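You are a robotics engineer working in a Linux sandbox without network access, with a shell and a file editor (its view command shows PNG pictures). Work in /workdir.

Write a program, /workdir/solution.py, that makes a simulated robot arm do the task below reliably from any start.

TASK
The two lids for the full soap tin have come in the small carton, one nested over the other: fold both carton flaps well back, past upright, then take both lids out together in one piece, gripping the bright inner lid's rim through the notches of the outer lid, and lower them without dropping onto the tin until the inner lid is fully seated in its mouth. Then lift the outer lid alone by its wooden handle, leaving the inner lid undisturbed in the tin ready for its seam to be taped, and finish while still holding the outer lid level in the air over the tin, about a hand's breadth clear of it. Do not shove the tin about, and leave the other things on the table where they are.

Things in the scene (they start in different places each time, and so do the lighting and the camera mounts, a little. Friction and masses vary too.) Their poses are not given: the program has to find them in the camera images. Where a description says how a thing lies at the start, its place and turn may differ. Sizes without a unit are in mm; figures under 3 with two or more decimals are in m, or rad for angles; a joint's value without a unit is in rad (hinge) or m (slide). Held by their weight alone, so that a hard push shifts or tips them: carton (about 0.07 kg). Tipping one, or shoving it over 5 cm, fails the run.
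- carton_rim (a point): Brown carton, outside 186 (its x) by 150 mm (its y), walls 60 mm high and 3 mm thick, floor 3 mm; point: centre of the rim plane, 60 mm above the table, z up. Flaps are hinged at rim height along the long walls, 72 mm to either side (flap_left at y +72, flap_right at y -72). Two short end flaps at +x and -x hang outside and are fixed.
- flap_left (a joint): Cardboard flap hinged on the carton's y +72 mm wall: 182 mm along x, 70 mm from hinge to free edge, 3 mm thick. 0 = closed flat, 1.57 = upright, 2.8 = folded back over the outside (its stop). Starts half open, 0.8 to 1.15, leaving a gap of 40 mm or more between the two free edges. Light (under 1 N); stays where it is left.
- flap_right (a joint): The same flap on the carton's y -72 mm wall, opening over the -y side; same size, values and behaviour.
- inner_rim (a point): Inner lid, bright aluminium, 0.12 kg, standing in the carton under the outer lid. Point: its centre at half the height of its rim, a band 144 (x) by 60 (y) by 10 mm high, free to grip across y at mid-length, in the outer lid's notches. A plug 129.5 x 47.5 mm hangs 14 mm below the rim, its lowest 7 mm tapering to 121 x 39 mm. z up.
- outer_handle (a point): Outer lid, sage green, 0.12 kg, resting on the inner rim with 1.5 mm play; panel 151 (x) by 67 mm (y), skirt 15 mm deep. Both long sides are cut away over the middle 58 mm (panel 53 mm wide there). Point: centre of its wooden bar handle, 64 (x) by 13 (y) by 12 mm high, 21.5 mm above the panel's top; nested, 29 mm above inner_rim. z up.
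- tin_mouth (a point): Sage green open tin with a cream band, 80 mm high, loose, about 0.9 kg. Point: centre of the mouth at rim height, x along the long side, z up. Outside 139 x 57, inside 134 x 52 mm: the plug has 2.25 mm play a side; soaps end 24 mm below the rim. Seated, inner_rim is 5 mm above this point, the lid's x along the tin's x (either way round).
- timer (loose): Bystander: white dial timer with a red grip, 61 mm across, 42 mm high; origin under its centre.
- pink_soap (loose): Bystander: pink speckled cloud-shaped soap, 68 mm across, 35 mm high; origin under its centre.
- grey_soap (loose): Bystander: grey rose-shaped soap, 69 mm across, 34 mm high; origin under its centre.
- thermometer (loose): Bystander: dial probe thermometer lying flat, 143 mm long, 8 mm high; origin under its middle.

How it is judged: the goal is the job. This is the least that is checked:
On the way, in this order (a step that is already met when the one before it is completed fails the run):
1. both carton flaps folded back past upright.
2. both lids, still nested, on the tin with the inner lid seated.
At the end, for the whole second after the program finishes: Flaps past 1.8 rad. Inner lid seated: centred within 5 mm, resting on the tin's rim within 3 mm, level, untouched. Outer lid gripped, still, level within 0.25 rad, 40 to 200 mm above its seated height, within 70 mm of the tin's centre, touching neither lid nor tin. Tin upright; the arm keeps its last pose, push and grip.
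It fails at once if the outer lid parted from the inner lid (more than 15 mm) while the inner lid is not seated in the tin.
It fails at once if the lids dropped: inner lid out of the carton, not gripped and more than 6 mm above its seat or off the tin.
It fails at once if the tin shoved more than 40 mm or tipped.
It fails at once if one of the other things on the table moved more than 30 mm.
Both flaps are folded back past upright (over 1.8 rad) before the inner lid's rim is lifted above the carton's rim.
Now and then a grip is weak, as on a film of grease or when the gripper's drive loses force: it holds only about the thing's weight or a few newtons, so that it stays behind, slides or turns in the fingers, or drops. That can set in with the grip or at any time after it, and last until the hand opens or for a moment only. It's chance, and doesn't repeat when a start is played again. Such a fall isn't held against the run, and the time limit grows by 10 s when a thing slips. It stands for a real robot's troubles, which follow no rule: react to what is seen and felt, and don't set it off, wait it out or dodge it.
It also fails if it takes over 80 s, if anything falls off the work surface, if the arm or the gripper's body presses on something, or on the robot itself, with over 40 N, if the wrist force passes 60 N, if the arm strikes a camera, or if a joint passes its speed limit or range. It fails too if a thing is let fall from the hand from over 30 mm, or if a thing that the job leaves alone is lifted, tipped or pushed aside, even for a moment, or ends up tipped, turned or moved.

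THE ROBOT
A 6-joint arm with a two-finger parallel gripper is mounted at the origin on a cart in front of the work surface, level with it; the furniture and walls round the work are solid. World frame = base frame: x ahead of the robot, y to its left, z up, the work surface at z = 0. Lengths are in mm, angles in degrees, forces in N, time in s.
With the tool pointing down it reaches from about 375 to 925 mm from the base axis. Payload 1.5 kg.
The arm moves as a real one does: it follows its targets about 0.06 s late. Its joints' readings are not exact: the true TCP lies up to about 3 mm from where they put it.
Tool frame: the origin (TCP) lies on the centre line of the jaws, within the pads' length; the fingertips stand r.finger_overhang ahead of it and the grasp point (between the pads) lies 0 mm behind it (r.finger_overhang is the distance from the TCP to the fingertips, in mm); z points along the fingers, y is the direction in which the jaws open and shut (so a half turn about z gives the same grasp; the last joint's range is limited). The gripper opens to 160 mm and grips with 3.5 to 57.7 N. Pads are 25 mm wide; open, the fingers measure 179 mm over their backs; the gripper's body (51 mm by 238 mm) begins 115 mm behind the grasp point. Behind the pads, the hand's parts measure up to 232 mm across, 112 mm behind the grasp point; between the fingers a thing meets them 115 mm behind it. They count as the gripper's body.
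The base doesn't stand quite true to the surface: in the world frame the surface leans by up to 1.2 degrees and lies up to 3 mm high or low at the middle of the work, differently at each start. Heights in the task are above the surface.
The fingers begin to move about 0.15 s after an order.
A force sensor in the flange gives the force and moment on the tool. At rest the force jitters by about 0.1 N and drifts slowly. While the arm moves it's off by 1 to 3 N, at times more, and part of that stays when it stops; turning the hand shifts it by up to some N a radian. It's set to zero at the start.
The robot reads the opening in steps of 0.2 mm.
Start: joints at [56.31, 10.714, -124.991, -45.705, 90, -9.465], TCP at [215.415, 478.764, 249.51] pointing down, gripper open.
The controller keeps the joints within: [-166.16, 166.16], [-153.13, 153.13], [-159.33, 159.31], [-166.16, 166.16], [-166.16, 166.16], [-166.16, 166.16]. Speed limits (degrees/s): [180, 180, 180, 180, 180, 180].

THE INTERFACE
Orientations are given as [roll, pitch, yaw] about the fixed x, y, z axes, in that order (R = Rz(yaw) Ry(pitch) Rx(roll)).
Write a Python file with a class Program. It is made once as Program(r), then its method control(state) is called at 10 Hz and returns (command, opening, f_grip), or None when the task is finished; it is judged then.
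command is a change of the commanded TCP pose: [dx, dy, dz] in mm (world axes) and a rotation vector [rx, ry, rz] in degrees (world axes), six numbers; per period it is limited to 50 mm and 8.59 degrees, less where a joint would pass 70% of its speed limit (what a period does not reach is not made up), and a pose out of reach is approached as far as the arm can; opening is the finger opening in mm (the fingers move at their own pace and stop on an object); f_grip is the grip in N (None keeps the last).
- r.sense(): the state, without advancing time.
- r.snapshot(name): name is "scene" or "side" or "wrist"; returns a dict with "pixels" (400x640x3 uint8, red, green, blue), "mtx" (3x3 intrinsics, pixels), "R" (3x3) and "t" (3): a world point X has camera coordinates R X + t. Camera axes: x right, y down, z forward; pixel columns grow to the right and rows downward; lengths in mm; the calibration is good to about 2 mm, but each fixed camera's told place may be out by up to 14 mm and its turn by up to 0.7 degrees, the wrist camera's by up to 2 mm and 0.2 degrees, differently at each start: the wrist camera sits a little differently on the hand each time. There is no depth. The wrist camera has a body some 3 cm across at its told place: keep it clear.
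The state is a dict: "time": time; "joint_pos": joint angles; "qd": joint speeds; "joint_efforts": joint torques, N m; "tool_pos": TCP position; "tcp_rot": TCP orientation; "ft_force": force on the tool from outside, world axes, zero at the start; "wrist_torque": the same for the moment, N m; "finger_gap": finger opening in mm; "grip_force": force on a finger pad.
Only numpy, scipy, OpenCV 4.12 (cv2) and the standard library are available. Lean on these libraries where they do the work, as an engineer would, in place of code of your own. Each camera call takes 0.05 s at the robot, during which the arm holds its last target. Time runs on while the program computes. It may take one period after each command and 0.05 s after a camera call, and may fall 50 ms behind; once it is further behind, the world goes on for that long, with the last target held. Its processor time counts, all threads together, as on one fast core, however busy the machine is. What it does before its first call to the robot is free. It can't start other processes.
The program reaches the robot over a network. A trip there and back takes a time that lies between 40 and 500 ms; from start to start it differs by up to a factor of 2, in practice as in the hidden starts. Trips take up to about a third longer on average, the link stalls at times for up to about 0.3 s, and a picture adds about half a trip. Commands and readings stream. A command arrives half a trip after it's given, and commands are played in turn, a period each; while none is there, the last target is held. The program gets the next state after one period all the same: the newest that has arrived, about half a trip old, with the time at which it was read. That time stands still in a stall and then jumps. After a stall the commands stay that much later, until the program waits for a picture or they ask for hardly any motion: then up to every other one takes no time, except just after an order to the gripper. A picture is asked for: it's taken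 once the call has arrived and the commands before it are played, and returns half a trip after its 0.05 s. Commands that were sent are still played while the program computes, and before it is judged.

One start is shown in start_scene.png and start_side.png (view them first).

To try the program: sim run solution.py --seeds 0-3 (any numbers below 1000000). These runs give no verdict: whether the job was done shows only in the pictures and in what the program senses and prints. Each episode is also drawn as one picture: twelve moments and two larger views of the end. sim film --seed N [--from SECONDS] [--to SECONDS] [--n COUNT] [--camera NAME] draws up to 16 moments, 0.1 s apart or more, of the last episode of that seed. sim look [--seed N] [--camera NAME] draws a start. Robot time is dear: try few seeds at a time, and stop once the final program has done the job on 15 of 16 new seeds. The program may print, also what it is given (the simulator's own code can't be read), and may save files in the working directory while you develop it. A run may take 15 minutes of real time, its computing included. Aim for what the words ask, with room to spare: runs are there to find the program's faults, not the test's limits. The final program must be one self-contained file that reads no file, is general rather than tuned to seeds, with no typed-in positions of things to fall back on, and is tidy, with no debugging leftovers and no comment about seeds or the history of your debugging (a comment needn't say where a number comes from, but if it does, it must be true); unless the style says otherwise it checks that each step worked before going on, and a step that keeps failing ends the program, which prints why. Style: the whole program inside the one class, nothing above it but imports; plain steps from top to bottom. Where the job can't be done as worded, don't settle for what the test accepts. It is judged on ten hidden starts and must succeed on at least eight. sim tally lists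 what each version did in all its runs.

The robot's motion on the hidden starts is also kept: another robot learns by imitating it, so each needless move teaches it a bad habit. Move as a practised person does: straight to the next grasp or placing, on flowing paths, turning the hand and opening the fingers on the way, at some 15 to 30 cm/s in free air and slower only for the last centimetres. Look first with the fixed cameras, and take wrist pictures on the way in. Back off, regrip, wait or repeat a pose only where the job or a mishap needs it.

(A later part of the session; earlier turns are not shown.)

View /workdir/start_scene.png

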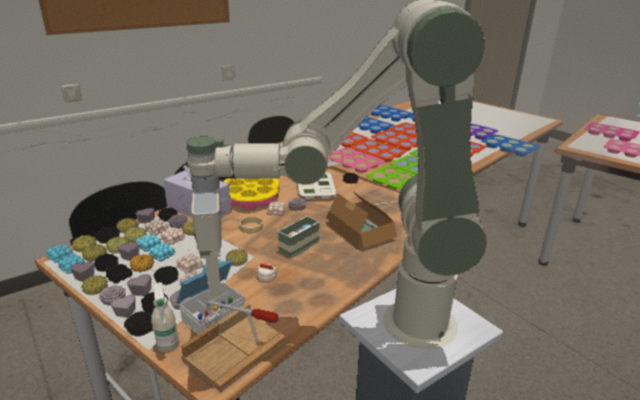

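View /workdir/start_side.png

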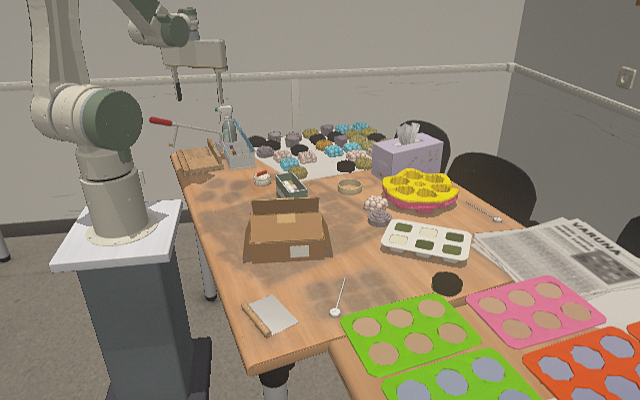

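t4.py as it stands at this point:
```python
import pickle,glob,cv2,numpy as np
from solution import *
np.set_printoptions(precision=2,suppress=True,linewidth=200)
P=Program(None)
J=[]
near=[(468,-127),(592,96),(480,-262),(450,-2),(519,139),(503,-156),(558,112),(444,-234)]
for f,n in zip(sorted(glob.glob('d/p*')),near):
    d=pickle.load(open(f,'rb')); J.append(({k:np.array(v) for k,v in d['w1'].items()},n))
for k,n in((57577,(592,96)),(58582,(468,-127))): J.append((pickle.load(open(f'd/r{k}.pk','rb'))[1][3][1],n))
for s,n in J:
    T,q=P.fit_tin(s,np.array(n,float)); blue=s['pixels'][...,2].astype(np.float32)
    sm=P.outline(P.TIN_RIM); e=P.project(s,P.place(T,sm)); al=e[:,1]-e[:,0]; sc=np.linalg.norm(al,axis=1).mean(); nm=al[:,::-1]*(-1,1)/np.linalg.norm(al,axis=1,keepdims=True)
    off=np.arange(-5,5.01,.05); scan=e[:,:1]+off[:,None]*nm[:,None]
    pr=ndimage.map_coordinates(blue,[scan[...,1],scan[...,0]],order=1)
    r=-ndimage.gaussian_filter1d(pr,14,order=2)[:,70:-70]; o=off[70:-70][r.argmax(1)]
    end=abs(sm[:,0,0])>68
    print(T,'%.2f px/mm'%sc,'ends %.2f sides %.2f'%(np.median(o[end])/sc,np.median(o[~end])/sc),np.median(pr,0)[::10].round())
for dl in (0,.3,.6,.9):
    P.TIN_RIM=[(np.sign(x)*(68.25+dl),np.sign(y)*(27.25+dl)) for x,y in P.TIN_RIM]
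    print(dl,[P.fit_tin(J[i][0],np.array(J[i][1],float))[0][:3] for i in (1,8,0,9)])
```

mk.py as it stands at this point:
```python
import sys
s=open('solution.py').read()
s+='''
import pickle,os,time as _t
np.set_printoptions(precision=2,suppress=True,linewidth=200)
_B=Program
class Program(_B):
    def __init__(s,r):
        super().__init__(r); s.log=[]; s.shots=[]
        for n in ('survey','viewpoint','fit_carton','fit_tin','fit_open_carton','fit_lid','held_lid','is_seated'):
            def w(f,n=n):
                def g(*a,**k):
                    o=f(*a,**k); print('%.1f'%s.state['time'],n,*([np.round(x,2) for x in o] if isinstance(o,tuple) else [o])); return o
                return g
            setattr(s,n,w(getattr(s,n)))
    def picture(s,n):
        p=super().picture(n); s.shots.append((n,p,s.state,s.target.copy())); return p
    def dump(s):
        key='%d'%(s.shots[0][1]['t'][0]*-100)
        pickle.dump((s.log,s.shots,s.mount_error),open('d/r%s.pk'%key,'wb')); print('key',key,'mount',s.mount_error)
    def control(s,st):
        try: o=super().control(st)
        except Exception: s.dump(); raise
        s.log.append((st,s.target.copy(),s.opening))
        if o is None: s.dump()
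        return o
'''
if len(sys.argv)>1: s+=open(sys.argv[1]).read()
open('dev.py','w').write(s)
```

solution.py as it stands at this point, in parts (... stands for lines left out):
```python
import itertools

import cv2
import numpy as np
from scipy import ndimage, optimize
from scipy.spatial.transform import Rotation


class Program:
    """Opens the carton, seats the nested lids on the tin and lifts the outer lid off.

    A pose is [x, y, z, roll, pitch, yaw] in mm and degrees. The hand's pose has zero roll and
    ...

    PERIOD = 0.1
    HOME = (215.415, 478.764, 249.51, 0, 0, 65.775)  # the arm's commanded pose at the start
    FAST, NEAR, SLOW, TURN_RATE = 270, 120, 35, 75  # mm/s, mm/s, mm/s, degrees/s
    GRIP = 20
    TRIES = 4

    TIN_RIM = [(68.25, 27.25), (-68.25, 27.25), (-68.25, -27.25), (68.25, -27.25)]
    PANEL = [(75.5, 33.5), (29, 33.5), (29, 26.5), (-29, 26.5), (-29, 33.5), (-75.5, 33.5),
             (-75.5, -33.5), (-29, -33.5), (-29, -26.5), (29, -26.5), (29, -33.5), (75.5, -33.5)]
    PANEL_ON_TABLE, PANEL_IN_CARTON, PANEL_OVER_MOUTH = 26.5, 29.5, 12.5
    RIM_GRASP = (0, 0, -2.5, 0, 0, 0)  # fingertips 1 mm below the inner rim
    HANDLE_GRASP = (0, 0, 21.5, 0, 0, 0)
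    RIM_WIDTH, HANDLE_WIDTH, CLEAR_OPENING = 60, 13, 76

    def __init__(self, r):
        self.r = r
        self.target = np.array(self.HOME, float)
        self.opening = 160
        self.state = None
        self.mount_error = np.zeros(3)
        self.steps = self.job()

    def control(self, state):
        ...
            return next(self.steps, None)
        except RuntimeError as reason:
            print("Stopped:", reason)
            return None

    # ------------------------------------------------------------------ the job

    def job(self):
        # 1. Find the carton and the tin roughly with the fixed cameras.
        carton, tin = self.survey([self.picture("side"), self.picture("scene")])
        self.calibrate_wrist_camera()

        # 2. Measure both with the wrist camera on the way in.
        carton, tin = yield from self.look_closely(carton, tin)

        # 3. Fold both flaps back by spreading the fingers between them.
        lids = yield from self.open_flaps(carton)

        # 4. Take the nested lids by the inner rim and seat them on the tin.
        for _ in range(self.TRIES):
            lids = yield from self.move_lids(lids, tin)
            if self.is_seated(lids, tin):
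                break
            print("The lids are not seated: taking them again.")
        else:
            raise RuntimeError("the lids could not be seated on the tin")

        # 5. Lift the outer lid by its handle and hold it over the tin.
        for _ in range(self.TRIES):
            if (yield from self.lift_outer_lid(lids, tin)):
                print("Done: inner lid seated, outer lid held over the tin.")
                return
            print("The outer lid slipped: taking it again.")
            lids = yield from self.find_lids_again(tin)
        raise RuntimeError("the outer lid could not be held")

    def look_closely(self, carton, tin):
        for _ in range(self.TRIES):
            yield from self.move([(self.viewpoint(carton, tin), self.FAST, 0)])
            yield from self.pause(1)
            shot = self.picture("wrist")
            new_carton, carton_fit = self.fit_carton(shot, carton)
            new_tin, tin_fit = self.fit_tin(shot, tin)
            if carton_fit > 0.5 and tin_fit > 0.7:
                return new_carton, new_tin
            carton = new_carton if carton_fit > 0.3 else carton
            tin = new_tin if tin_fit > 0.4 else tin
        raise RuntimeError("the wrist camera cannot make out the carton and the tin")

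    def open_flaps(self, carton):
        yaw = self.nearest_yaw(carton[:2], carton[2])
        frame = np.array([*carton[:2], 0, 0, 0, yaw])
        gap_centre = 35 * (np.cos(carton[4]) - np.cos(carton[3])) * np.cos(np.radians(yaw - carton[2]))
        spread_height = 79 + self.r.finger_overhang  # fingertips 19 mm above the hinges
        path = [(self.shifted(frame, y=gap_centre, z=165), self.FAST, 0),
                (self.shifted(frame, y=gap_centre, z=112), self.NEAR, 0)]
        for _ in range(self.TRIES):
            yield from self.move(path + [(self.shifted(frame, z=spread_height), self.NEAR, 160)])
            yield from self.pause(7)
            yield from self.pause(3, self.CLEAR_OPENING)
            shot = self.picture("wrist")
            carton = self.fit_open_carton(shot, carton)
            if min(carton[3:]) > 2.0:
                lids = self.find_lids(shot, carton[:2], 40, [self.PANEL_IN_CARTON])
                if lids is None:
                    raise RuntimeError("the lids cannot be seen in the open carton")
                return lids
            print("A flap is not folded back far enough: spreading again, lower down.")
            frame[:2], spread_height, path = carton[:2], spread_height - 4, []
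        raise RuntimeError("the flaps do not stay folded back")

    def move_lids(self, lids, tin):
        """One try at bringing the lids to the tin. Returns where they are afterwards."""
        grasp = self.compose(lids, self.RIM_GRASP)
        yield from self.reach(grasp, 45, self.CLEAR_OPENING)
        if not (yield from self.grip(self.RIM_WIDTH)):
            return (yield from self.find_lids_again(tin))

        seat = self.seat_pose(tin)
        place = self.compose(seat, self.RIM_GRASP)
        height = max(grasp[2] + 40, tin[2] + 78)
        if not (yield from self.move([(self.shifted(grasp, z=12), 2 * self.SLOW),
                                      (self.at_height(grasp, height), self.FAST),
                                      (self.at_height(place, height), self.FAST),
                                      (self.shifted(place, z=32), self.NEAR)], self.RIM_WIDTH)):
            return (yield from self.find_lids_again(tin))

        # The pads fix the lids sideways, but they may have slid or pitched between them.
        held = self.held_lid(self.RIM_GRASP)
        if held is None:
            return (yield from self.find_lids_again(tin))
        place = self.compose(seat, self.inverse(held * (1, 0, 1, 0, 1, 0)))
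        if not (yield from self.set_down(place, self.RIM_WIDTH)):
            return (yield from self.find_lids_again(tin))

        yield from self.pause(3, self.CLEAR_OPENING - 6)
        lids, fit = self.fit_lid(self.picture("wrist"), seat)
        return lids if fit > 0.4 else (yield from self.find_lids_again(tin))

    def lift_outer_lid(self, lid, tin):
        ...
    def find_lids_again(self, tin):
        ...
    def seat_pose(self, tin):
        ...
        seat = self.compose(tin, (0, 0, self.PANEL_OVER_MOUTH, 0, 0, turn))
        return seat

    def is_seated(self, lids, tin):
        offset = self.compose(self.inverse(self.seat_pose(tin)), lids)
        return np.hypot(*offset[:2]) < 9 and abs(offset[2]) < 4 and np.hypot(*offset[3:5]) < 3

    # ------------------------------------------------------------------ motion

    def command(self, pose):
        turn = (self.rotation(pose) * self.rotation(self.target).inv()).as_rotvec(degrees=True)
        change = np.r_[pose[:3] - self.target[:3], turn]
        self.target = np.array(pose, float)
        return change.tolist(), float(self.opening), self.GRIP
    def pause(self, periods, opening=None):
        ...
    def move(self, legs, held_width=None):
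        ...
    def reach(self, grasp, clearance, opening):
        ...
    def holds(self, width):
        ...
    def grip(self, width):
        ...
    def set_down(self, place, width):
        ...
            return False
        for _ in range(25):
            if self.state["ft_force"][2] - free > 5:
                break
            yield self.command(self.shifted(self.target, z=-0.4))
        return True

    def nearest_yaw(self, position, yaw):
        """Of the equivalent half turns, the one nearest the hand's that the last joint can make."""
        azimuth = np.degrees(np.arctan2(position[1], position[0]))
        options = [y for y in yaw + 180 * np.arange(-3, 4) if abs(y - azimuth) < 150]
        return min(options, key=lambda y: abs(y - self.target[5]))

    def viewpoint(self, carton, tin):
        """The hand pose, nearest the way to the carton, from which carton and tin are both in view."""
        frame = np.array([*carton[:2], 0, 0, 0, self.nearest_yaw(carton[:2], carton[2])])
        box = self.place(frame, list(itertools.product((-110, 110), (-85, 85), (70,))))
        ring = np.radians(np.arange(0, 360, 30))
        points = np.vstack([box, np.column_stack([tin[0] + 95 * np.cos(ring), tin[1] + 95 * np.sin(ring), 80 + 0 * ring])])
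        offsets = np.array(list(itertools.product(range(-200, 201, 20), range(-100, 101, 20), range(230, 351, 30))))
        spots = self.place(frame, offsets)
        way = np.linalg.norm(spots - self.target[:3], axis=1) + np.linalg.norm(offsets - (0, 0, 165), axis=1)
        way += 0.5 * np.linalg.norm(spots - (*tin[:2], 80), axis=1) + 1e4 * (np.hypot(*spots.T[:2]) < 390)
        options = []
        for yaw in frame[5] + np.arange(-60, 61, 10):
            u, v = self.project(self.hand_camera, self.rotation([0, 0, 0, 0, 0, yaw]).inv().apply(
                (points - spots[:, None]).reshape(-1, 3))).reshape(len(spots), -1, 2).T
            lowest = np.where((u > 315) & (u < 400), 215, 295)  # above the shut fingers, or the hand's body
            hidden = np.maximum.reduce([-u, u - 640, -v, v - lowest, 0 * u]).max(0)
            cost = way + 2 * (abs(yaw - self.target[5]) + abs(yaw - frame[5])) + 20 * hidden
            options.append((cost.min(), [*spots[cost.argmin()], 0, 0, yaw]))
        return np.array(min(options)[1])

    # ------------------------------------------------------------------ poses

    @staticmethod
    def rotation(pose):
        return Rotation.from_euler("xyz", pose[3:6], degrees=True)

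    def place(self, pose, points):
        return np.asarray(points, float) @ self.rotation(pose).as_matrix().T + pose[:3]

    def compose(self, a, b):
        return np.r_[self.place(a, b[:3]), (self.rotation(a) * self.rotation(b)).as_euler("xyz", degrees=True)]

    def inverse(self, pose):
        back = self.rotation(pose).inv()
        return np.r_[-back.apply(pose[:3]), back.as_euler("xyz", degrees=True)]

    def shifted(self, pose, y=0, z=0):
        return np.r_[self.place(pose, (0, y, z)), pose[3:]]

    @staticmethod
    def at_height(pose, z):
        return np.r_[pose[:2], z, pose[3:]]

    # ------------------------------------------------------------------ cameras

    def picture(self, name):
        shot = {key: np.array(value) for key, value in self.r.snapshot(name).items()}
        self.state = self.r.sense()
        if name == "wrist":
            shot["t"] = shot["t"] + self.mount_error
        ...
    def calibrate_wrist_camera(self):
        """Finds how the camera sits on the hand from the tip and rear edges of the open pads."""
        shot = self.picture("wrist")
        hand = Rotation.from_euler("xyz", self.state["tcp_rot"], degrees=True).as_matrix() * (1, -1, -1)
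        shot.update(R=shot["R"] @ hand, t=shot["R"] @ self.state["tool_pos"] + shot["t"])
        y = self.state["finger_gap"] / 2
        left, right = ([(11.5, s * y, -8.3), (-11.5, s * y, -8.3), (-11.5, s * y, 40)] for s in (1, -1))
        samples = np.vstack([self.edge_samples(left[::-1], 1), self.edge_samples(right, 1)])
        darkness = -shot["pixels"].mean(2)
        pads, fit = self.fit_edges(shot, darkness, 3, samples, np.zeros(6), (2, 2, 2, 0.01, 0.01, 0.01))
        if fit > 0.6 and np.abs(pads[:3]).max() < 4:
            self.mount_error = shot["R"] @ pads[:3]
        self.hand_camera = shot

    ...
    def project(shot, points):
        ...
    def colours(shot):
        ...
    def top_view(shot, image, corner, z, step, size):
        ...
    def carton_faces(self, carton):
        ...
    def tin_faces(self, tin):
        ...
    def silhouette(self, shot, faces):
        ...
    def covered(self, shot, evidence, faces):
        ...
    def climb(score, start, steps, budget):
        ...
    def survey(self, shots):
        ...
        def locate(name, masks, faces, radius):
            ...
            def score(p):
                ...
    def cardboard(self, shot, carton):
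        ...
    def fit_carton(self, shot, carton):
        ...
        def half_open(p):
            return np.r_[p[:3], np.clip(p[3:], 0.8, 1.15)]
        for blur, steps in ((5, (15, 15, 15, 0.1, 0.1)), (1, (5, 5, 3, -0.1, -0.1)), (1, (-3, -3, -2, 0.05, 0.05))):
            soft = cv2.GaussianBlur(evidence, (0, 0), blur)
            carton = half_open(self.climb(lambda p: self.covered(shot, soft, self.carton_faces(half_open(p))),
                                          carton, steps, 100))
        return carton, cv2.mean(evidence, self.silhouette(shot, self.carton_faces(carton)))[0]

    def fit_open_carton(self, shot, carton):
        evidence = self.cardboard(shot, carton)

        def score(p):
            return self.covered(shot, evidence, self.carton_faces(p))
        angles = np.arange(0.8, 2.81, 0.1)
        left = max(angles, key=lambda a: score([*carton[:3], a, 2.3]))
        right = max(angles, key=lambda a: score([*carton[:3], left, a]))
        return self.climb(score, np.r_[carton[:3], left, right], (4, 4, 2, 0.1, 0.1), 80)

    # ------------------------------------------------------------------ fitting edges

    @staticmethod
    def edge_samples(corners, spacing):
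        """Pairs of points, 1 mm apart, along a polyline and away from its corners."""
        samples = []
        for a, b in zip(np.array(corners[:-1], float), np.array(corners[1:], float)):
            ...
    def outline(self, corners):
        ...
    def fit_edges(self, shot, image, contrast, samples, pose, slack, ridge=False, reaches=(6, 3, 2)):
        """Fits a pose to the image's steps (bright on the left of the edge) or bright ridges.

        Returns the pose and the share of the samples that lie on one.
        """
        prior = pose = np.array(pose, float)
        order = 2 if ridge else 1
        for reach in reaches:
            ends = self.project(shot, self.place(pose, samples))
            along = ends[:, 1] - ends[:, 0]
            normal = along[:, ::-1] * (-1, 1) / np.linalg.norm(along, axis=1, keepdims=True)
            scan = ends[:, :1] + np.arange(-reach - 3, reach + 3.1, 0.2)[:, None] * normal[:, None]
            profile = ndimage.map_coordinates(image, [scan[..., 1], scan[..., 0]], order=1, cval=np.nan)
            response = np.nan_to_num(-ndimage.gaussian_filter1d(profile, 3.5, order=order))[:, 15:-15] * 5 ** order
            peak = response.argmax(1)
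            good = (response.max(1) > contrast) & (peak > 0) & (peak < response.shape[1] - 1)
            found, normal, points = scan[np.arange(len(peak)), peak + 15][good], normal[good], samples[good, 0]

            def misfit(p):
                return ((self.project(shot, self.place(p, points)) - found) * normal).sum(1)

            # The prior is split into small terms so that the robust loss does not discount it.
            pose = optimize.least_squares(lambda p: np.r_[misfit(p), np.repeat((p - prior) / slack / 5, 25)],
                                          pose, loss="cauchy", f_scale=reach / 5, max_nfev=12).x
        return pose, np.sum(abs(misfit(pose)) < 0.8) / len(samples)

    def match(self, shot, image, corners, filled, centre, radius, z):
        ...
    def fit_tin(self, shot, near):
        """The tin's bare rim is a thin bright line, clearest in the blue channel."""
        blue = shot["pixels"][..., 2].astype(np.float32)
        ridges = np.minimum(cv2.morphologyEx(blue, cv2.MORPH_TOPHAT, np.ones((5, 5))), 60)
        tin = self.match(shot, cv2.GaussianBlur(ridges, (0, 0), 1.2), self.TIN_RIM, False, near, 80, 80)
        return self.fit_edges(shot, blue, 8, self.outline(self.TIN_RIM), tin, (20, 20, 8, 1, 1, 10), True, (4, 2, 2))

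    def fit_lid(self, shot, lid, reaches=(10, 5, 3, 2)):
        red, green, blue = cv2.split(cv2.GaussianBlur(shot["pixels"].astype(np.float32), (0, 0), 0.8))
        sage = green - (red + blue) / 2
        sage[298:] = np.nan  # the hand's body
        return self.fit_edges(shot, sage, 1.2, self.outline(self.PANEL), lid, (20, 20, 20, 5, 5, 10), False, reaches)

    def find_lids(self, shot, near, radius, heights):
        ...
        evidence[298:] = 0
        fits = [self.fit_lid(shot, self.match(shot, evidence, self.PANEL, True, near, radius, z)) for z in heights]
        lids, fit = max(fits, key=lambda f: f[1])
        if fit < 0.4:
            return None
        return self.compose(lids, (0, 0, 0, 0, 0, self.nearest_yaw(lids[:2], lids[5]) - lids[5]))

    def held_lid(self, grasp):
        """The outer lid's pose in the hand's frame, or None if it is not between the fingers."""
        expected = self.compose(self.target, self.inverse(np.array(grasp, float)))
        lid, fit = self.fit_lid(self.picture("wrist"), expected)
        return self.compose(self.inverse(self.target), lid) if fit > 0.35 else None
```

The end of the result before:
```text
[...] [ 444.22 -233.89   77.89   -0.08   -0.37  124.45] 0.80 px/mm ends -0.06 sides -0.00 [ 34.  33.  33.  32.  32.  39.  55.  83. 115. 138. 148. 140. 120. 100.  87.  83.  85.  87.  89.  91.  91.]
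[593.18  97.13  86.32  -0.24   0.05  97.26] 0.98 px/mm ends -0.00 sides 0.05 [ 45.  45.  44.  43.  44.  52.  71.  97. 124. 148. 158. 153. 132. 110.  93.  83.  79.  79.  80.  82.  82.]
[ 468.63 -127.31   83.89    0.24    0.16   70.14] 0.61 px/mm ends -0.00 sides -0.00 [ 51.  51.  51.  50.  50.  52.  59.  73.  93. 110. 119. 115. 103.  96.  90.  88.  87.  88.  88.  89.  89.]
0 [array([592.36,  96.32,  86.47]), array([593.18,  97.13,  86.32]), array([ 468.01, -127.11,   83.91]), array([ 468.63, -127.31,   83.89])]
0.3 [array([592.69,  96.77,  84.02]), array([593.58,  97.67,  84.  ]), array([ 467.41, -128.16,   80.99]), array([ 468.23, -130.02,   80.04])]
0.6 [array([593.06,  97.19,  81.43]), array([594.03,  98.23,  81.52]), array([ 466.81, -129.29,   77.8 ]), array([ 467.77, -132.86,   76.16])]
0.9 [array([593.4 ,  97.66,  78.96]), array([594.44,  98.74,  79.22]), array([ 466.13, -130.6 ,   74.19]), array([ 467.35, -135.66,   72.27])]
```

```bash
cd /workdir; python3 - <<'E'
s=open('solution.py').read()
def rep(a,b):
    global s
    assert s.count(a)==1,a
    s=s.replace(a,b)
rep("from scipy import ndimage, optimize\n","from scipy import ndimage, optimize, special\n")
rep("""            scan = ends[:, :1] + np.arange(-reach - 3, reach + 3.1, 0.2)[:, None] * normal[:, None]
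""","""            offsets = np.arange(-reach - 3, reach + 3.1, 0.2)
            scan = ends[:, :1] + offsets[:, None] * normal[:, None]
""")
rep("""order=1, cval=np.nan)
""","""order=1, cval=np.nan)
            if ridge and reach <= 2:  # a brighter background on one side would pull the ridge towards it
                step = profile[:, abs(offsets - 3) < 0.5].mean(1) - profile[:, abs(offsets + 3) < 0.5].mean(1)
                profile -= step[:, None] * special.ndtr(offsets / 1.2)
""")
# flaps
a=s.index("    def open_flaps"); b=s.index("    def move_lids")
s=s[:a]+'''    def open_flaps(self, carton):
        """Spreads the fingers between the flaps. Returns the pose of the lids this uncovers."""
        yaw = self.nearest_yaw(carton[:2], carton[2])
        frame = np.array([*carton[:2], self.r.finger_overhang, 0, 0, yaw])  # heights are the fingertips'
        gap_centre = 35 * (np.cos(carton[4]) - np.cos(carton[3])) * np.cos(np.radians(yaw - carton[2]))

        # The fingers rise as they first part: a low flap's edge locks on a finger that does not rise with it.
        legs = [(self.shifted(frame, y=gap_centre, z=155), self.FAST, 0),
                (self.shifted(frame, y=gap_centre, z=100), 1.5 * self.NEAR),
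                (self.shifted(frame, z=71), self.NEAR),
                (self.shifted(frame, z=71), None, 160),
                (self.shifted(frame, z=97), 100),
                (self.shifted(frame, z=82), 50)]
        for _ in range(self.TRIES):
            yield from self.move(legs)
            yield from self.pause(1)
            yield from self.pause(3, self.CLEAR_OPENING)
            shot = self.picture("wrist")
            lids = self.find_lids(shot, carton[:2], 60, [self.PANEL_IN_CARTON])
            if lids is None:
                raise RuntimeError("the lids cannot be seen in the carton")
            table = lids[2] - self.PANEL_IN_CARTON
            carton = self.fit_open_carton(shot, carton, table)
            if min(carton[3:]) > 2.0:
                return lids
            print("A flap is not folded back far enough: spreading again.")
            frame[:3] = *carton[:2], table + self.r.finger_overhang
            legs = [(self.shifted(frame, z=90), self.NEAR, 160), (self.shifted(frame, z=78), 25)]
        raise RuntimeError("the flaps do not stay folded back")

'''+s[b:]
rep("(self.shifted(frame, z=71), None, 160),\n                ","")
a=s.index("    def fit_open_carton"); b=s.index("    # ------------------------------------------------------------------ fitting edges")
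s=s[:a]+'''    def fit_open_carton(self, shot, carton, table):
        """The carton's place from the floor between its walls, each flap's angle from its edges."""
        shot = dict(shot, t=shot["t"] + shot["R"][:, 2] * table)
        warm, _, _ = self.colours(shot)
        floor = np.where(warm < 0.3, 1, -1).astype(np.float32)
        floor[298:] = 0
        corners = [[(90, 72, 3), (-90, 72, 3), (-90, -72, 3), (90, -72, 3)]]
        x, y, yaw = self.climb(lambda p: self.covered(shot, floor, self.place([*p[:2], 0, 0, 0, p[2]], corners)),
                               carton[:3], (8, 8, 4), 80)
        image = np.log(shot["pixels"].astype(np.float32) + 8)
        slope = np.hypot(*(ndimage.gaussian_filter(image, 1.5, order=o, axes=(0, 1)) for o in ((0, 1), (1, 0)))).sum(2)
        ahead = np.sign(np.cos(np.radians(yaw - self.target[5])))  # the camera sees this end of the flaps

        def sharpness(side, angle):
            tip = np.array([91 * ahead, side * (72 - 70 * np.cos(angle)), 61 + 70 * np.sin(angle)])
            ends = [(91 * ahead, side * 72, 61), tip * (0, 1, 1)]
            u, v = self.project(shot, self.place([x, y, 0, 0, 0, yaw], np.linspace(tip, ends, 30))).T
            return np.percentile(ndimage.map_coordinates(slope, [v, u], order=1), 30, axis=1).prod()
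        angles = np.arange(0.8, 2.81, 0.02)
        return np.array([x, y, yaw, *(max(angles, key=lambda a: sharpness(side, a)) for side in (1, -1))])

'''+s[b:]
a=s.index("    def held_lid")
s=s[:a]+'''    def held_lid(self, grasp):
        """The outer lid's pose in the hand's frame, or None if it is not between the fingers."""
        shot = dict(self.hand_camera, pixels=self.picture("wrist")["pixels"])
        lid, fit = self.fit_lid(shot, self.inverse(np.array(grasp, float)))
        return lid if fit > 0.35 else None
'''
rep("        self.hand_camera = shot\n","        self.hand_camera = dict(shot, t=shot[\"t\"] + self.mount_error)\n")
open('solution.py','w').write(s)
E
python3 t4.py | cut -c1-200 | tail -14 | cut -c1-190; cat > t5.py <<'E'
import pickle,glob,cv2,time,numpy as np
from solution import *
np.set_printoptions(precision=2,suppress=True,linewidth=200)
P=Program(None)
for k,i,c in((57577,4,[462.6,-137.3,37.6]),(58582,4,[599.9,130.3,29.2]),(58582,5,[584,165,25]),(58582,6,[589,166,30])):
    n,s,st,P.target=pickle.load(open(f'd/r{k}.pk','rb'))[1][i]
    t=time.process_time();l=P.find_lids(s,np.array(c[:2],float),60,[29.5]); print(l,P.fit_open_carton(s,np.array(c+[1,1.]),l[2]-29.5),time.process_time()-t)
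E
OMP_NUM_THREADS=1 python3 t5.py
```

```text
[ 467.9  -127.19   83.26    0.15    0.02   70.09] 0.79 px/mm ends 0.03 sides 0.13 [ 60.  58.  57.  57.  57.  60.  67.  80.  98. 115. 124. 122. 114. 103.  94.  90.  89.  89.  90.  90.  90.]
[592.33  96.31  86.21  -0.13  -0.01  97.29] 0.89 px/mm ends 0.06 sides 0.11 [ 43.  42.  42.  41.  41.  46.  60.  86. 113. 136. 147. 144. 126. 105.  86.  80.  77.  76.  77.  77.  77.]
[ 480.99 -262.02   76.18   -0.47   -1.26   35.85] 0.77 px/mm ends -0.03 sides 0.07 [ 45.  44.  44.  43.  43.  48.  64.  88. 113. 134. 142. 134. 118.  99.  86.  85.  88.  94.  94.  95.  96.]
[449.92  -2.55  79.64   0.2   -0.39  41.13] 0.78 px/mm ends -0.00 sides 0.13 [ 58.  57.  56.  53.  53.  53.  57.  76. 106. 130. 143. 138. 119.  93.  73.  60.  58.  58.  58.  58.  59.]
[519.49 139.47  81.02   0.97   0.07   6.94] 0.84 px/mm ends 0.09 sides 0.18 [ 37.  37.  37.  36.  36.  41.  58.  83. 112. 139. 158. 154. 141. 124. 109.  99.  96.  96.  97.  98.  99.]
[ 503.7  -155.8    78.12   -0.01   -0.48   45.78] 0.79 px/mm ends -0.22 sides 0.03 [ 33.  33.  32.  31.  32.  41.  66.  96. 131. 155. 164. 152. 132. 112. 100.  96.  93.  97. 102. 102. 103.]
[558.26 112.01  85.25  -0.19   0.09 126.47] 0.86 px/mm ends 0.12 sides 0.12 [ 34.  33.  32.  31.  31.  33.  46.  71.  97. 123. 134. 135. 125. 109.  95.  85.  81.  81.  82.  82.  82.]
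[ 444.35 -233.65   77.89    0.03   -0.38  124.49] 0.80 px/mm ends -0.06 sides -0.00 [ 34.  33.  33.  32.  31.  40.  58.  86. 117. 139. 144. 139. 121. 101.  87.  84.  85.  87.  89.  90.  92.]
[593.12  97.12  86.17  -0.2    0.07  97.23] 0.98 px/mm ends 0.05 sides 0.10 [ 45.  45.  44.  43.  44.  49.  67.  91. 120. 146. 157. 153. 133. 111.  94.  82.  79.  79.  80.  82.  82.]
[ 468.56 -127.55   83.11    0.23    0.32   70.16] 0.61 px/mm ends 0.04 sides 0.08 [ 51.  51.  51.  50.  50.  51.  57.  71.  90. 108. 118. 114. 106.  97.  90.  88.  87.  87.  88.  89.  89.]
0 [array([592.33,  96.31,  86.21]), array([593.12,  97.12,  86.17]), array([ 467.9 , -127.19,   83.26]), array([ 468.56, -127.55,   83.11])]
0.3 [array([592.68,  96.74,  83.71]), array([593.51,  97.67,  83.83]), array([ 467.28, -128.3 ,   80.2 ]), array([ 468.11, -130.21,   79.42])]
0.6 [array([593.03,  97.23,  81.11]), array([593.97,  98.25,  81.35]), array([ 466.7 , -129.38,   77.19]), array([ 467.68, -132.91,   75.66])]
0.9 [array([593.35,  97.65,  78.61]), array([594.37,  98.78,  78.9 ]), array([ 466.02, -130.63,   73.66]), array([ 467.25, -135.72,   71.71])]
[ 471.87 -142.79   29.7     1.04    0.5    34.99] [ 460.25 -139.84   37.49    1.22    0.98] 0.182849735
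[582.62 165.01  27.55   0.3    1.61  27.69] [579.19 168.47  28.7    0.94   1.26] 0.179248156
[582.54 165.06  27.17   0.31   0.56  27.57] [580.29 166.12  28.54   1.32   0.98] 0.16704048900000001
[582.54 165.06  27.36   0.21   0.68  27.56] [579.42 167.45  28.74   1.16   1.02] 0.16174192199999993
```

```bash
cd /workdir; python3 - <<'E'
s=open('solution.py').read()
def rep(a,b):
    global s
    assert s.count(a)==1,a
    s=s.replace(a,b)
rep("ndimage, optimize, special","ndimage, optimize")
a=s.index("            if ridge and reach"); b=s.index("            response =")
s=s[:a]+s[b:]
a=s.index("    def fit_open_carton"); b=s.index("    # ------------------------------------------------------------------ fitting edges")
s=s[:a]+'''    def fit_floor(self, shot, frame):
        """The open carton's frame, from the pale floor and lids between its brown walls."""
        pale = np.where(self.colours(shot)[0] < 0.3, 1, -1).astype(np.float32)
        pale[self.HAND_ROW:] = 0
        floor = [[(90, 72, 3), (-90, 72, 3), (-90, -72, 3), (90, -72, 3)]]

        def moved(p):
            return frame + (p[0], p[1], 0, 0, 0, p[2])
        return moved(self.climb(lambda p: self.covered(shot, pale, self.place(moved(p), floor)),
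                                np.zeros(3), (8, 8, 4), 80))

    def flap_is_back(self, shot, frame, side):
        """Whether the flap's free edge and front edge both show at some angle well past upright."""
        image = cv2.GaussianBlur(np.log(shot["pixels"].astype(np.float32) + 8), (0, 0), 1)
        down, across = (abs(g).max(2) for g in np.gradient(image, axis=(0, 1)))
        across, down = ndimage.maximum_filter(across, (1, 7)), ndimage.maximum_filter(down, (15, 1))

        def sharpness(slope, start, end):
            u, v = self.project(shot, self.place(frame, np.linspace(start, end, 30))).T
            return np.percentile(ndimage.map_coordinates(slope, [v, u], order=1), 20)
        self.dbg=[]
        for angle in np.arange(2.0, 2.81, 0.02):
            y, z = side * (72 - 70 * np.cos(angle)), 61 + 70 * np.sin(angle)
            free_edge = sharpness(across, (25, y, z), (85, y, z))
            front_edge = sharpness(down, (91, side * 75, 63), (91, y, z))
            self.dbg.append((free_edge,front_edge))
        return np.min(self.dbg,1).max()

'''+s[b:]
a=s.index("    def open_flaps"); b=s.index("    def move_lids")
s=s[:a]+'''    def open_flaps(self, carton):
        """Spreads the fingers between the flaps. Returns the pose of the lids this uncovers."""
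        frame = np.array([*carton[:2], 0, 0, 0, self.nearest_yaw(carton[:2], carton[2])])
        gap_centre = 35 * (np.cos(carton[4]) - np.cos(carton[3])) * np.cos(np.radians(frame[5] - carton[2]))

        def tips_at(z, y=0):
            return self.shifted(frame, y, z + self.r.finger_overhang)

        # The fingers rise as they first part: the edge of a low flap jams on a finger that stays put.
        legs = [(tips_at(155, gap_centre), self.FAST, 0), (tips_at(100, gap_centre), 1.5 * self.NEAR),
                (tips_at(71), self.NEAR), (tips_at(69), 20, 160), (tips_at(98), 100), (tips_at(82), 50)]
        for _ in range(self.TRIES):
            yield from self.move(legs)
            yield from self.pause(1)
            yield from self.pause(3, self.CLEAR_OPENING)
            shot = self.picture("wrist")
            lids = self.find_lids(shot, frame[:2], 60, [self.PANEL_IN_CARTON])
            if lids is None:
                raise RuntimeError("the lids cannot be seen in the carton")
            frame = self.fit_floor(shot, self.at_height(frame, lids[2] - self.PANEL_IN_CARTON))
            if self.flap_is_back(shot, frame, 1) and self.flap_is_back(shot, frame, -1):
                return lids
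            print("A flap is not folded back far enough: spreading again.")
            legs = [(tips_at(90), self.NEAR, 160), (tips_at(78), 25)]
        raise RuntimeError("the flaps do not stay folded back")

'''+s[b:]
s=s.replace("[298:] = np.nan  # the hand's body","[self.HAND_ROW:] = np.nan").replace("[298:]","[self.HAND_ROW:]").replace("215, 295)","215, self.HAND_ROW)")
rep("    TRIES = 4\n","    TRIES = 4\n    HAND_ROW = 298  # the hand's body fills the wrist picture below this row\n")
open('solution.py','w').write(s)
E
cat > t5.py <<'E'
import pickle,glob,cv2,time,numpy as np
from solution import *
np.set_printoptions(precision=2,suppress=True,linewidth=300)
P=Program(None)
for k,i,c in((57577,4,[462.6,-137.3,37.6]),(58582,4,[599.9,130.3,29.2]),(58582,5,[584,165,25]),(58582,6,[589,166,30])):
    n,s,st,P.target=pickle.load(open(f'd/r{k}.pk','rb'))[1][i]
    t=time.process_time();l=P.find_lids(s,np.array(c[:2],float),60,[29.5]); f=P.fit_floor(s,np.array([*c[:2],l[2]-29.5,0,0,c[2]]));print(f)
    for sd in (1,-1): print(P.flap_is_back(s,f,sd)); print((np.array(P.dbg).T*1000).astype(int))
    print(time.process_time()-t)
E
OMP_NUM_THREADS=1 python3 t5.py
```

```text
[ 460.25 -139.84    0.2     0.      0.     37.49]
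0.06331891
[[  1   1   1   1   1   1   1   1   1   1   1   2   5  27  53  62  62  62  62  63  63  63  62  62  62  62  61  61  60  60  60  60  61  61  61  62  62  62  62  62  62]
 [119 118 119 118 117 117 116 116 116 117 115 114 115 115 114 114 113 111 109 107 106 106 107 107 107 106 105 104 103 102 102 101 102 102 102 102 102 103 103 104 103]]
0.067941755
[[ 1  1  1  1  1  2  6 22 37 43 48 59 66 67 67 67 67 67 67 67 66 67 67 67 67 67 67 66 66 67 67 67 67 64 55 47 43 37 25 11  3]
 [75 76 77 76 77 76 77 77 77 77 78 75 76 76 76 77 76 76 77 78 78 78 77 76 75 75 75 76 76 76 76 76 76 76 74 74 74 73 73 71 71]]
0.239092178
[579.19 168.47  -1.95   0.     0.    28.7 ]
0.0015813122
[[16 10  9 12  8  6  5  7  9  9 10  8  8  7  4  3  3  3  3  4  5  6  5  5  5  5  4  4  4  4  3  4  7  9 10 10  8  6  4  3  4]
 [ 1  1  1  1  1  1  1  1  1  1  1  1  1  1  1  1  1  1  1  1  1  1  1  1  1  1  1  1  1  1  1  1  1  1  1  1  1  1  1  1  1]]
0.028148642
[[ 2  2  1  2  2  2  2  2  2  2  2  2  1  1  1  1  3  5 12 22 27 27 28 28 27 27 27 27 28 27 26 25 23 22 22 22 22 23 23 24 24]
 [67 66 66 64 65 65 65 65 65 65 65 65 65 65 64 65 66 66 65 64 64 65 65 65 65 65 65 65 65 65 64 64 64 64 64 64 64 64 64 64 64]]
0.21581866800000005
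[580.29 166.12  -2.33   0.     0.    28.54]
0.17478268
[[  1   1   1   1   1   1   1   1   1   1   6  19  39  73 140 162 162 162 162 166 171 173 174 172 170 168 165 160 165 174 175 173 174 173 175 171 170 170 176 177 170]
 [215 215 215 216 216 216 215 215 216 216 216 216 215 215 215 215 215 215 215 215 215 215 215 215 215 215 215 215 208 187 166 159 155 143 126 109  93  79  65  52  41]]
0.045894124
[[ 3 11 20 36 40 43 45 42 30 16 13  9  7  7  6  7  8  8  7  7  7  8  8  8  8  8  8  7  7  8  7  6  6  7  7  8 10 14 23 38 43]
 [62 61 60 61 62 60 59 59 59 61 61 60 59 60 61 62 61 62 63 62 64 63 62 62 62 62 63 64 64 64 64 64 64 65 64 62 61 62 62 63 64]]
0.21382614700000002
[579.42 167.45  -2.14   0.     0.    28.74]
0.17855659
[[  1   1   1   1   1   1   2   2   6  20  55 119 164 169 172 174 177 178 178 174 171 153 116 100  84  75  69  67  69  74  84 100 127 155 172 180 179 178 178 179 178]
 [215 215 215 215 215 215 215 215 215 215 215 215 215 215 215 214 214 214 214 214 213 213 213 213 213 212 212 209 205 192 177 163 148 134 120 106  95  85  77  70  62]]
0.044782635
[[ 2  2  4 12 21 38 41 42 44 44 39 26 14  9  9  8  8  8  8  8  7  7  7  7  7  7  7  7  7  7  7  8  8  8 14 26 39 43 43 42 41]
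 [64 66 65 66 64 63 65 65 65 65 64 65 65 65 66 66 65 66 66 65 65 65 66 66 65 65 65 65 65 65 64 64 65 65 65 65 65 64 63 64 65]]
0.2101385790000001
```

```bash
cd /workdir; python3 - <<'E'
s=open('solution.py').read()
def rep(a,b):
    global s
    assert s.count(a)==1,a
    s=s.replace(a,b)
def span(a,b,t):
    global s
    i=s.index(a); j=s.index(b,i) if b else len(s); s=s[:i]+t+s[j:]
rep("        self.dbg=[]\n","")
rep("""            self.dbg.append((free_edge,front_edge))
        return np.min(self.dbg,1).max()
""","""            if min(free_edge, front_edge) > 0.008:
                return True
        return False
""")
rep("[(68.25, 27.25), (-68.25, 27.25), (-68.25, -27.25), (68.25, -27.25)]","[(68.6, 27.6), (-68.6, 27.6), (-68.6, -27.6), (68.6, -27.6)]")
rep("PANEL_ON_TABLE, PANEL_IN_CARTON, PANEL_OVER_MOUTH = 26.5, 29.5, 12.5","PANEL_IN_CARTON, PANEL_OVER_MOUTH = 29.5, 12.5")
rep("        self.mount_error = np.zeros(3)\n","        self.mount_error = np.zeros(3)\n        self.hand_camera = None\n        self.tin = None\n")
span("    def job(","    def open_flaps",'''    def job(self):
        # 1. Find the carton and the tin roughly with the fixed cameras.
        carton, tin = self.survey([self.picture("side"), self.picture("scene")])
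        self.calibrate_wrist_camera()

        # 2. Measure both with the wrist camera on the way in.
        carton, self.tin = yield from self.look_closely(carton, tin)

        # 3. Fold both flaps back.
        lids = yield from self.open_flaps(carton)

        # 4. Take the nested lids by the inner rim and seat them on the tin.
        for _ in range(self.TRIES):
            if (yield from self.pick_lids(lids)) and (yield from self.seat_lids()):
                lids = yield from self.release_lids()
            else:
                lids = yield from self.find_lids_again()
            if self.is_seated(lids):
                break
            print("The lids are not seated: taking them again.")
        else:
            raise RuntimeError("the lids could not be seated on the tin")

        # 5. Lift the outer lid by its handle and hold it over the tin.
        for _ in range(self.TRIES):
            if (yield from self.lift_outer_lid(lids)):
                print("Done: inner lid seated, outer lid held over the tin.")
                return
            print("The outer lid is not held firmly: taking it again.")
            lids = yield from self.find_lids_again()
        raise RuntimeError("the outer lid could not be held")

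    def look_closely(self, carton, tin):
        for _ in range(self.TRIES):
            yield from self.move([(self.viewpoint(carton, tin), self.FAST, 0)])
            yield from self.pause(1)
            shot = self.picture("wrist")
            new_carton, carton_fit = self.fit_carton(shot, carton)
            new_tin, tin_fit = self.fit_tin(shot, tin)
            if carton_fit > 0.5 and tin_fit > 0.7:
                return new_carton, new_tin
            carton = new_carton if carton_fit > 0.3 else carton
            tin = new_tin if tin_fit > 0.4 else tin
        raise RuntimeError("the wrist camera cannot make out the carton and the tin")

''')
span("    def move_lids","    # ------------------------------------------------------------------ motion",'''    def pick_lids(self, lids):
        """Grips the inner rim and carries the lids to just over the tin. False if they slip."""
        grasp = self.compose(self.levelled(lids), self.RIM_GRASP)
        yield from self.reach(grasp, 45, self.CLEAR_OPENING)
        if not (yield from self.grip(self.RIM_WIDTH)):
            return False
        place = self.compose(self.seat_pose(), self.RIM_GRASP)
        height = max(grasp[2] + 40, self.tin[2] + 72)  # clears the flaps and the tin
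        return (yield from self.move([(self.shifted(grasp, z=12), 2 * self.SLOW),
                                      (self.at_height(grasp, height), self.FAST),
                                      (self.at_height(place, height), self.FAST),
                                      (self.shifted(place, z=32), 1.5 * self.NEAR)], self.RIM_WIDTH))

    def seat_lids(self):
        """Lowers the held lids into the tin's mouth. False if they slip."""
        for _ in range(self.TRIES):
            # The pads fix the lids sideways, but they may have slid or pitched between them.
            held = self.levelled(self.held_lid(self.RIM_GRASP) * (1, 0, 1, 0, 1, 0))
            place = self.compose(self.seat_pose(), self.inverse(held))
            rest = yield from self.set_down(place, self.RIM_WIDTH)
            if rest is None:
                return False
            if -6 < rest < 4:
                return True

            print("The lids do not come to rest in the mouth: measuring the tin again.")
            over = self.at_height(place, place[2] + 65)
            aside = max((self.shifted(over, y=y) for y in (-120, 120)), key=lambda p: np.hypot(*p[:2]))
            if not (yield from self.move([(over, self.NEAR), (aside, self.FAST)], self.RIM_WIDTH)):
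                return False
            self.update_tin(self.picture("wrist"))
            place = self.compose(self.seat_pose(), self.inverse(held))
            if not (yield from self.move([(self.at_height(place, over[2]), self.FAST),
                                          (self.at_height(place, place[2] + 32), self.NEAR)], self.RIM_WIDTH)):
                return False
        raise RuntimeError("the inner lid does not go into the tin's mouth")

    def release_lids(self):
        """Lets go and returns where the lids are then seen."""
        yield from self.pause(3, self.RIM_WIDTH + 10)
        lids, fit = self.fit_lid(self.picture("wrist"), self.seat_pose())
        return lids if fit > 0.4 else (yield from self.find_lids_again())

    def lift_outer_lid(self, lid):
        """Lifts the outer lid a hand's breadth. False, with the lid out of the air, if the grip fails."""
        grasp = self.compose(self.levelled(lid), self.HANDLE_GRASP)
        if self.target[2] < grasp[2]:
            yield from self.move([(self.shifted(grasp, z=-12), self.NEAR), (grasp, self.NEAR, 24)])
        else:
            yield from self.reach(grasp, 25, 40)
        if not (yield from self.grip(self.HANDLE_WIDTH)):
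            return False

        above = self.shifted(self.compose(self.seat_pose(), self.HANDLE_GRASP), z=105)
        above[5] = grasp[5]
        legs = [(self.shifted(grasp, z=16), 2 * self.SLOW), (self.at_height(grasp, above[2]), 1.5 * self.NEAR),
                (above, self.FAST)]
        if not (yield from self.move(legs, self.HANDLE_WIDTH)):
            return False
        held = self.held_lid(self.HANDLE_GRASP)
        if abs(held[2] + self.HANDLE_GRASP[2]) < 4 and abs(held[4]) < 7 and self.holds_firmly(self.HANDLE_WIDTH):
            return True

        place = self.compose(self.levelled(lid), self.inverse(self.levelled(held * (1, 0, 1, 0, 1, 0))))
        legs = [(self.at_height(place, above[2]), self.FAST), (self.shifted(place, z=25), self.NEAR)]
        if self.holds(self.HANDLE_WIDTH) and (yield from self.move(legs, self.HANDLE_WIDTH)):
            yield from self.set_down(place, self.HANDLE_WIDTH)
        return False

    def find_lids_again(self):
        """After a slip: opens the hand, rises and looks for the lids around the place where it happened."""
        near = np.array(self.state["tool_pos"][:2])
        yield from self.pause(2 if self.state["finger_gap"] > self.opening + 2 else 0, self.CLEAR_OPENING)
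        heights = [self.tin[2] - 80 + self.PANEL_IN_CARTON, self.tin[2] + self.PANEL_OVER_MOUTH]
        for rise in (100, 220):
            view = np.array([*near, max(self.tin[2] + rise, self.target[2]), 0, 0, self.target[5]])
            yield from self.move([(self.at_height(self.target, min(view[2], self.target[2] + 40)), self.FAST),
                                  (view, self.FAST)])
            yield from self.pause(1)
            shot = self.picture("wrist")
            self.update_tin(shot)
            lids = self.find_lids(shot, near, 100 + rise, heights)
            if lids is not None:
                return lids
        raise RuntimeError("the lid slipped and cannot be found the right way up")

    def update_tin(self, shot):
        tin, fit = self.fit_tin(shot, self.tin)
        if fit > 0.8:
            self.tin = tin

    def seat_pose(self):
        """The lids' pose when seated, the way round that is nearer the hand's."""
        return np.r_[self.tin[:2], self.tin[2] + self.PANEL_OVER_MOUTH, 0, 0, self.nearest_yaw(self.tin, self.tin[5])]

    def is_seated(self, lids):
        offset = lids - self.seat_pose()
        return np.hypot(*offset[:2]) < 12 and abs(offset[2]) < 4.5 and np.hypot(*offset[3:5]) < 3.5

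''')
span("    def grip(","    def nearest_yaw",'''    def holds_firmly(self, width):
        return self.holds(width) and self.state["grip_force"] > 0.6 * self.GRIP

    def grip(self, width):
        """Closes to a little under the width, so that a thing that slips out is not caught elsewhere."""
        for _ in range(20):
            yield from self.pause(1, width - 5)
            if self.holds_firmly(width):
                return True
        return False

    def set_down(self, place, width):
        """Lowers the load until the wrist feels it resting.

        Returns how far above the place that was, or None if the load is lost.
        """
        free = self.state["ft_force"][2]
        approach = self.move([(self.shifted(place, z=17), 2 * self.SLOW), (place, self.SLOW)])
        creep = (self.command(self.at_height(place, place[2] - depth)) for depth in np.arange(0.5, 10, 0.5))
        for command in itertools.chain(approach, creep):
            yield command
            if not self.holds(width):
                return None
            height = self.state["tool_pos"][2]
            if self.state["ft_force"][2] - free > (5 if height < place[2] + 2.5 else 12):
                yield self.command(self.at_height(self.target, height - 0.5))
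                break
        return height - place[2]

''')
rep("    def shifted(",'''    @staticmethod
    def levelled(pose):
        """Drops a tilt too small to tell from the measurement's noise."""
        return pose * (1, 1, 1, 0, 0, 1) if np.hypot(*pose[3:5]) < 3.5 else pose

    def shifted(''')
span("    def fit_lid(",None,'''    def fit_lid(self, shot, guess):
        """Fits the outer lid's green panel, trying tilted starts if the guess itself does not fit."""
        red, green, blue = cv2.split(cv2.GaussianBlur(shot["pixels"].astype(np.float32), (0, 0), 0.8))
        sage = green - (red + blue) / 2
        sage[self.HAND_ROW:] = np.nan
        fits = []
        for roll, pitch in ((0, 0), (0, 18), (0, -18), (25, 0), (-25, 0), (0, 36), (0, -36)):
            fits.append(self.fit_edges(shot, sage, 1.2, self.outline(self.PANEL),
                                       self.compose(guess, (0, 0, 0, roll, pitch, 0)),
                                       (20, 20, 20, 8, 8, 10), reaches=(12, 6, 3, 2)))
            if fits[-1][1] > 0.55:
                break
        return max(fits, key=lambda fit: fit[1])

    def find_lids(self, shot, near, radius, heights):
        """The outer lid's pose, at about one of the heights and within the radius, or None."""
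        warm, green, _ = self.colours(shot)
        evidence = np.where((green > 0.07) & (abs(warm) < 0.25), 1.0, -0.5)
        evidence[self.HAND_ROW:] = 0
        fits = [self.fit_lid(shot, self.match(shot, evidence, self.PANEL, True, near, radius, z)) for z in heights]
        lids, fit = max(fits, key=lambda f: f[1])
        if fit < 0.45:
            return None
        return self.compose(lids, (0, 0, 0, 0, 0, self.nearest_yaw(lids, lids[5]) - lids[5]))

    def held_lid(self, grasp):
        """The outer lid's pose in the hand's frame: as seen, or as gripped if the picture is unclear."""
        gripped = self.inverse(np.array(grasp, float))
        lid, fit = self.fit_lid(dict(self.hand_camera, pixels=self.picture("wrist")["pixels"]), gripped)
        return lid if fit > 0.4 else gripped
''')
rep("+ 2 * (abs(yaw","+ 2.5 * (abs(yaw")
open('solution.py','w').write(s)
m=open('mk.py').read().replace("'fit_open_carton'","'fit_floor'").replace(",'held_lid'","")
open('mk.py','w').write(m)
E
python3 mk.py; sim run dev.py --seeds 1-4
```

```text
seed 1: ran (14.88 s, 0.37 s of it while the program computed)
  peaks (forces smoothed over 0.04 s; joint_speed as a share of its limit): {'wrist_N': 12.54, 'joint_speed': 0.39}
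  printed:
    0.3 survey [603.42 129.38  32.97   1.     1.  ] [ 474.18 -127.93 -108.87]
    0.5 viewpoint [465.11 158.87 350.     0.     0.    22.97]
    2.7 fit_carton [600.95 129.39  28.61   0.86   0.99] 0.85
    2.7 fit_tin [ 468.2  -130.49   79.48    0.33    0.51   70.1 ] 1.0
    5.9 fit_lid [602.03 127.01  26.99   0.19   1.5   27.91] 0.99
    5.9 fit_floor [598.52 128.92  -2.51   0.     0.    29.16]
    9.7 fit_lid [-0.12  0.29  2.41  0.4   0.82  0.08] 0.69
    11.3 fit_lid [ 468.99 -130.59   93.34    0.94    0.1    70.19] 0.69
    11.3 is_seated True
    13.6 fit_lid [ -0.06   0.48 -21.65   1.11  -0.44  -0.04] 0.64
    Done: inner lid seated, outer lid held over the tin.
    key 58582 mount [-1.09  0.56 -0.12]
seed 2: ran (15.94 s, 0.42 s of it while the program computed)
  peaks (forces smoothed over 0.04 s; joint_speed as a share of its limit): {'wrist_N': 19.84, 'joint_speed': 0.28}
  printed:
    0.5 survey [ 488.85 -238.84  -26.07    1.      1.  ] [460.86  50.4  -32.19]
    0.8 viewpoint [407.04 -87.49 230.     0.     0.    13.93]
    3.8 fit_carton [ 480.76 -248.05  -25.82    1.05    0.99] 0.93
    3.8 fit_tin [450.73  -1.68  78.01  -0.12  -0.15  41.15] 1.0
    6.9 fit_lid [ 476.81 -247.83   23.6    -0.36    0.29  153.82] 1.0
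    6.9 fit_floor [ 480.35 -248.35   -5.9     0.      0.    -25.97]
    10.7 fit_lid [ 1.1   0.43  2.17 -0.45 -0.18  0.02] 0.67
    12.3 fit_lid [451.08  -1.24  90.69  -0.47  -1.13  41.16] 0.7
    12.3 is_seated True
    14.6 fit_lid [  0.37   0.1  -20.75  -2.16  -0.29  -0.01] 0.64
    Done: inner lid seated, outer lid held over the tin.
    key 59905 mount [0.56 1.13 0.18]
seed 3: ran (19.1 s, 0.38 s of it while the program computed)
  peaks (forces smoothed over 0.04 s; joint_speed as a share of its limit): {'wrist_N': 24.07, 'joint_speed': 0.3}
  printed:
    0.3 survey [604.27  -9.26   8.49   1.     1.  ] [ 490.25 -276.05   41.97]
    0.6 viewpoint [516.29  38.27 290.     0.     0.     8.49]
    3.2 fit_carton [596.49  -6.25   8.01   0.85   0.98] 0.81
    3.2 fit_tin [ 479.83 -265.04   71.69   -0.21   -0.67   35.64] 1.0
    6.0 fit_lid [596.82 -10.03  25.44  -0.24   0.08   9.79] 1.0
    6.0 fit_floor [595.73  -8.46  -4.06   0.     0.     8.02]
    9.8 fit_lid [-0.23  0.09  2.47 -0.61 -1.42  0.13] 0.69
    11.4 fit_lid [ 480.48 -265.69   87.69    3.67   -1.13   35.65] 0.67
    11.4 is_seated False
    The lids are not seated: taking them again.
    13.9 fit_lid [ 0.03  0.28  0.82 -2.77 -0.15  0.06] 0.68
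    15.6 fit_lid [ 480.22 -265.21   86.07    0.67   -1.22   35.63] 0.69
    15.6 is_seated True
    17.8 fit_lid [ -0.01   0.03 -20.67   4.75  -2.36  -0.08] 0.64
    Done: inner lid seated, outer lid held over the tin.
    key 59921 mount [ 0.34 -0.15 -1.  ]
seed 4: ran (7.91 s, 0.6 s of it while the program computed)
  peaks (forces smoothed over 0.04 s; joint_speed as a share of its limit): {'wrist_N': 6.97, 'joint_speed': 0.22}
  printed:
    0.4 survey [ 504.9  -128.95   16.48    1.      1.  ] [513.88 146.11  -1.69]
    0.7 viewpoint [487.88 -71.42 230.     0.     0.    16.48]
    3.7 fit_carton [ 508.17 -126.22   14.38    1.03    1.15] 0.49
    3.7 fit_tin [518.17 140.35  81.35   0.11   0.37   6.9 ] 1.0
    3.7 viewpoint [493.27 -68.1  230.     0.     0.    14.38]
    4.7 fit_carton [ 508.74 -126.45   14.47    1.03    1.14] 0.42
    4.7 fit_tin [518.18 140.35  81.31   0.11   0.37   6.89] 1.0
    4.7 viewpoint [493.74 -68.36 230.     0.     0.    14.47]
    5.6 fit_carton [ 508.47 -126.2    14.01    1.03    1.15] 0.43
    5.6 fit_tin [518.18 140.37  81.34   0.18   0.4    6.89] 1.0
    5.6 viewpoint [493.95 -67.98 230.     0.     0.    14.01]
    6.5 fit_carton [ 508.53 -126.14   14.27    1.02    1.15] 0.42
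    6.5 fit_tin [518.17 140.35  81.35   0.14   0.34   6.87] 1.0
    Stopped: the wrist camera cannot make out the carton and the tin
    key 59533 mount [ 0.42 -1.11  1.33]
seed 1 drawn, picture: /workdir/pics/film_16_1.png
seed 2 drawn, picture: /workdir/pics/film_16_2.png
seed 3 drawn, picture: /workdir/pics/film_16_3.png
seed 4 drawn, picture: /workdir/pics/film_16_4.png
4 run
```

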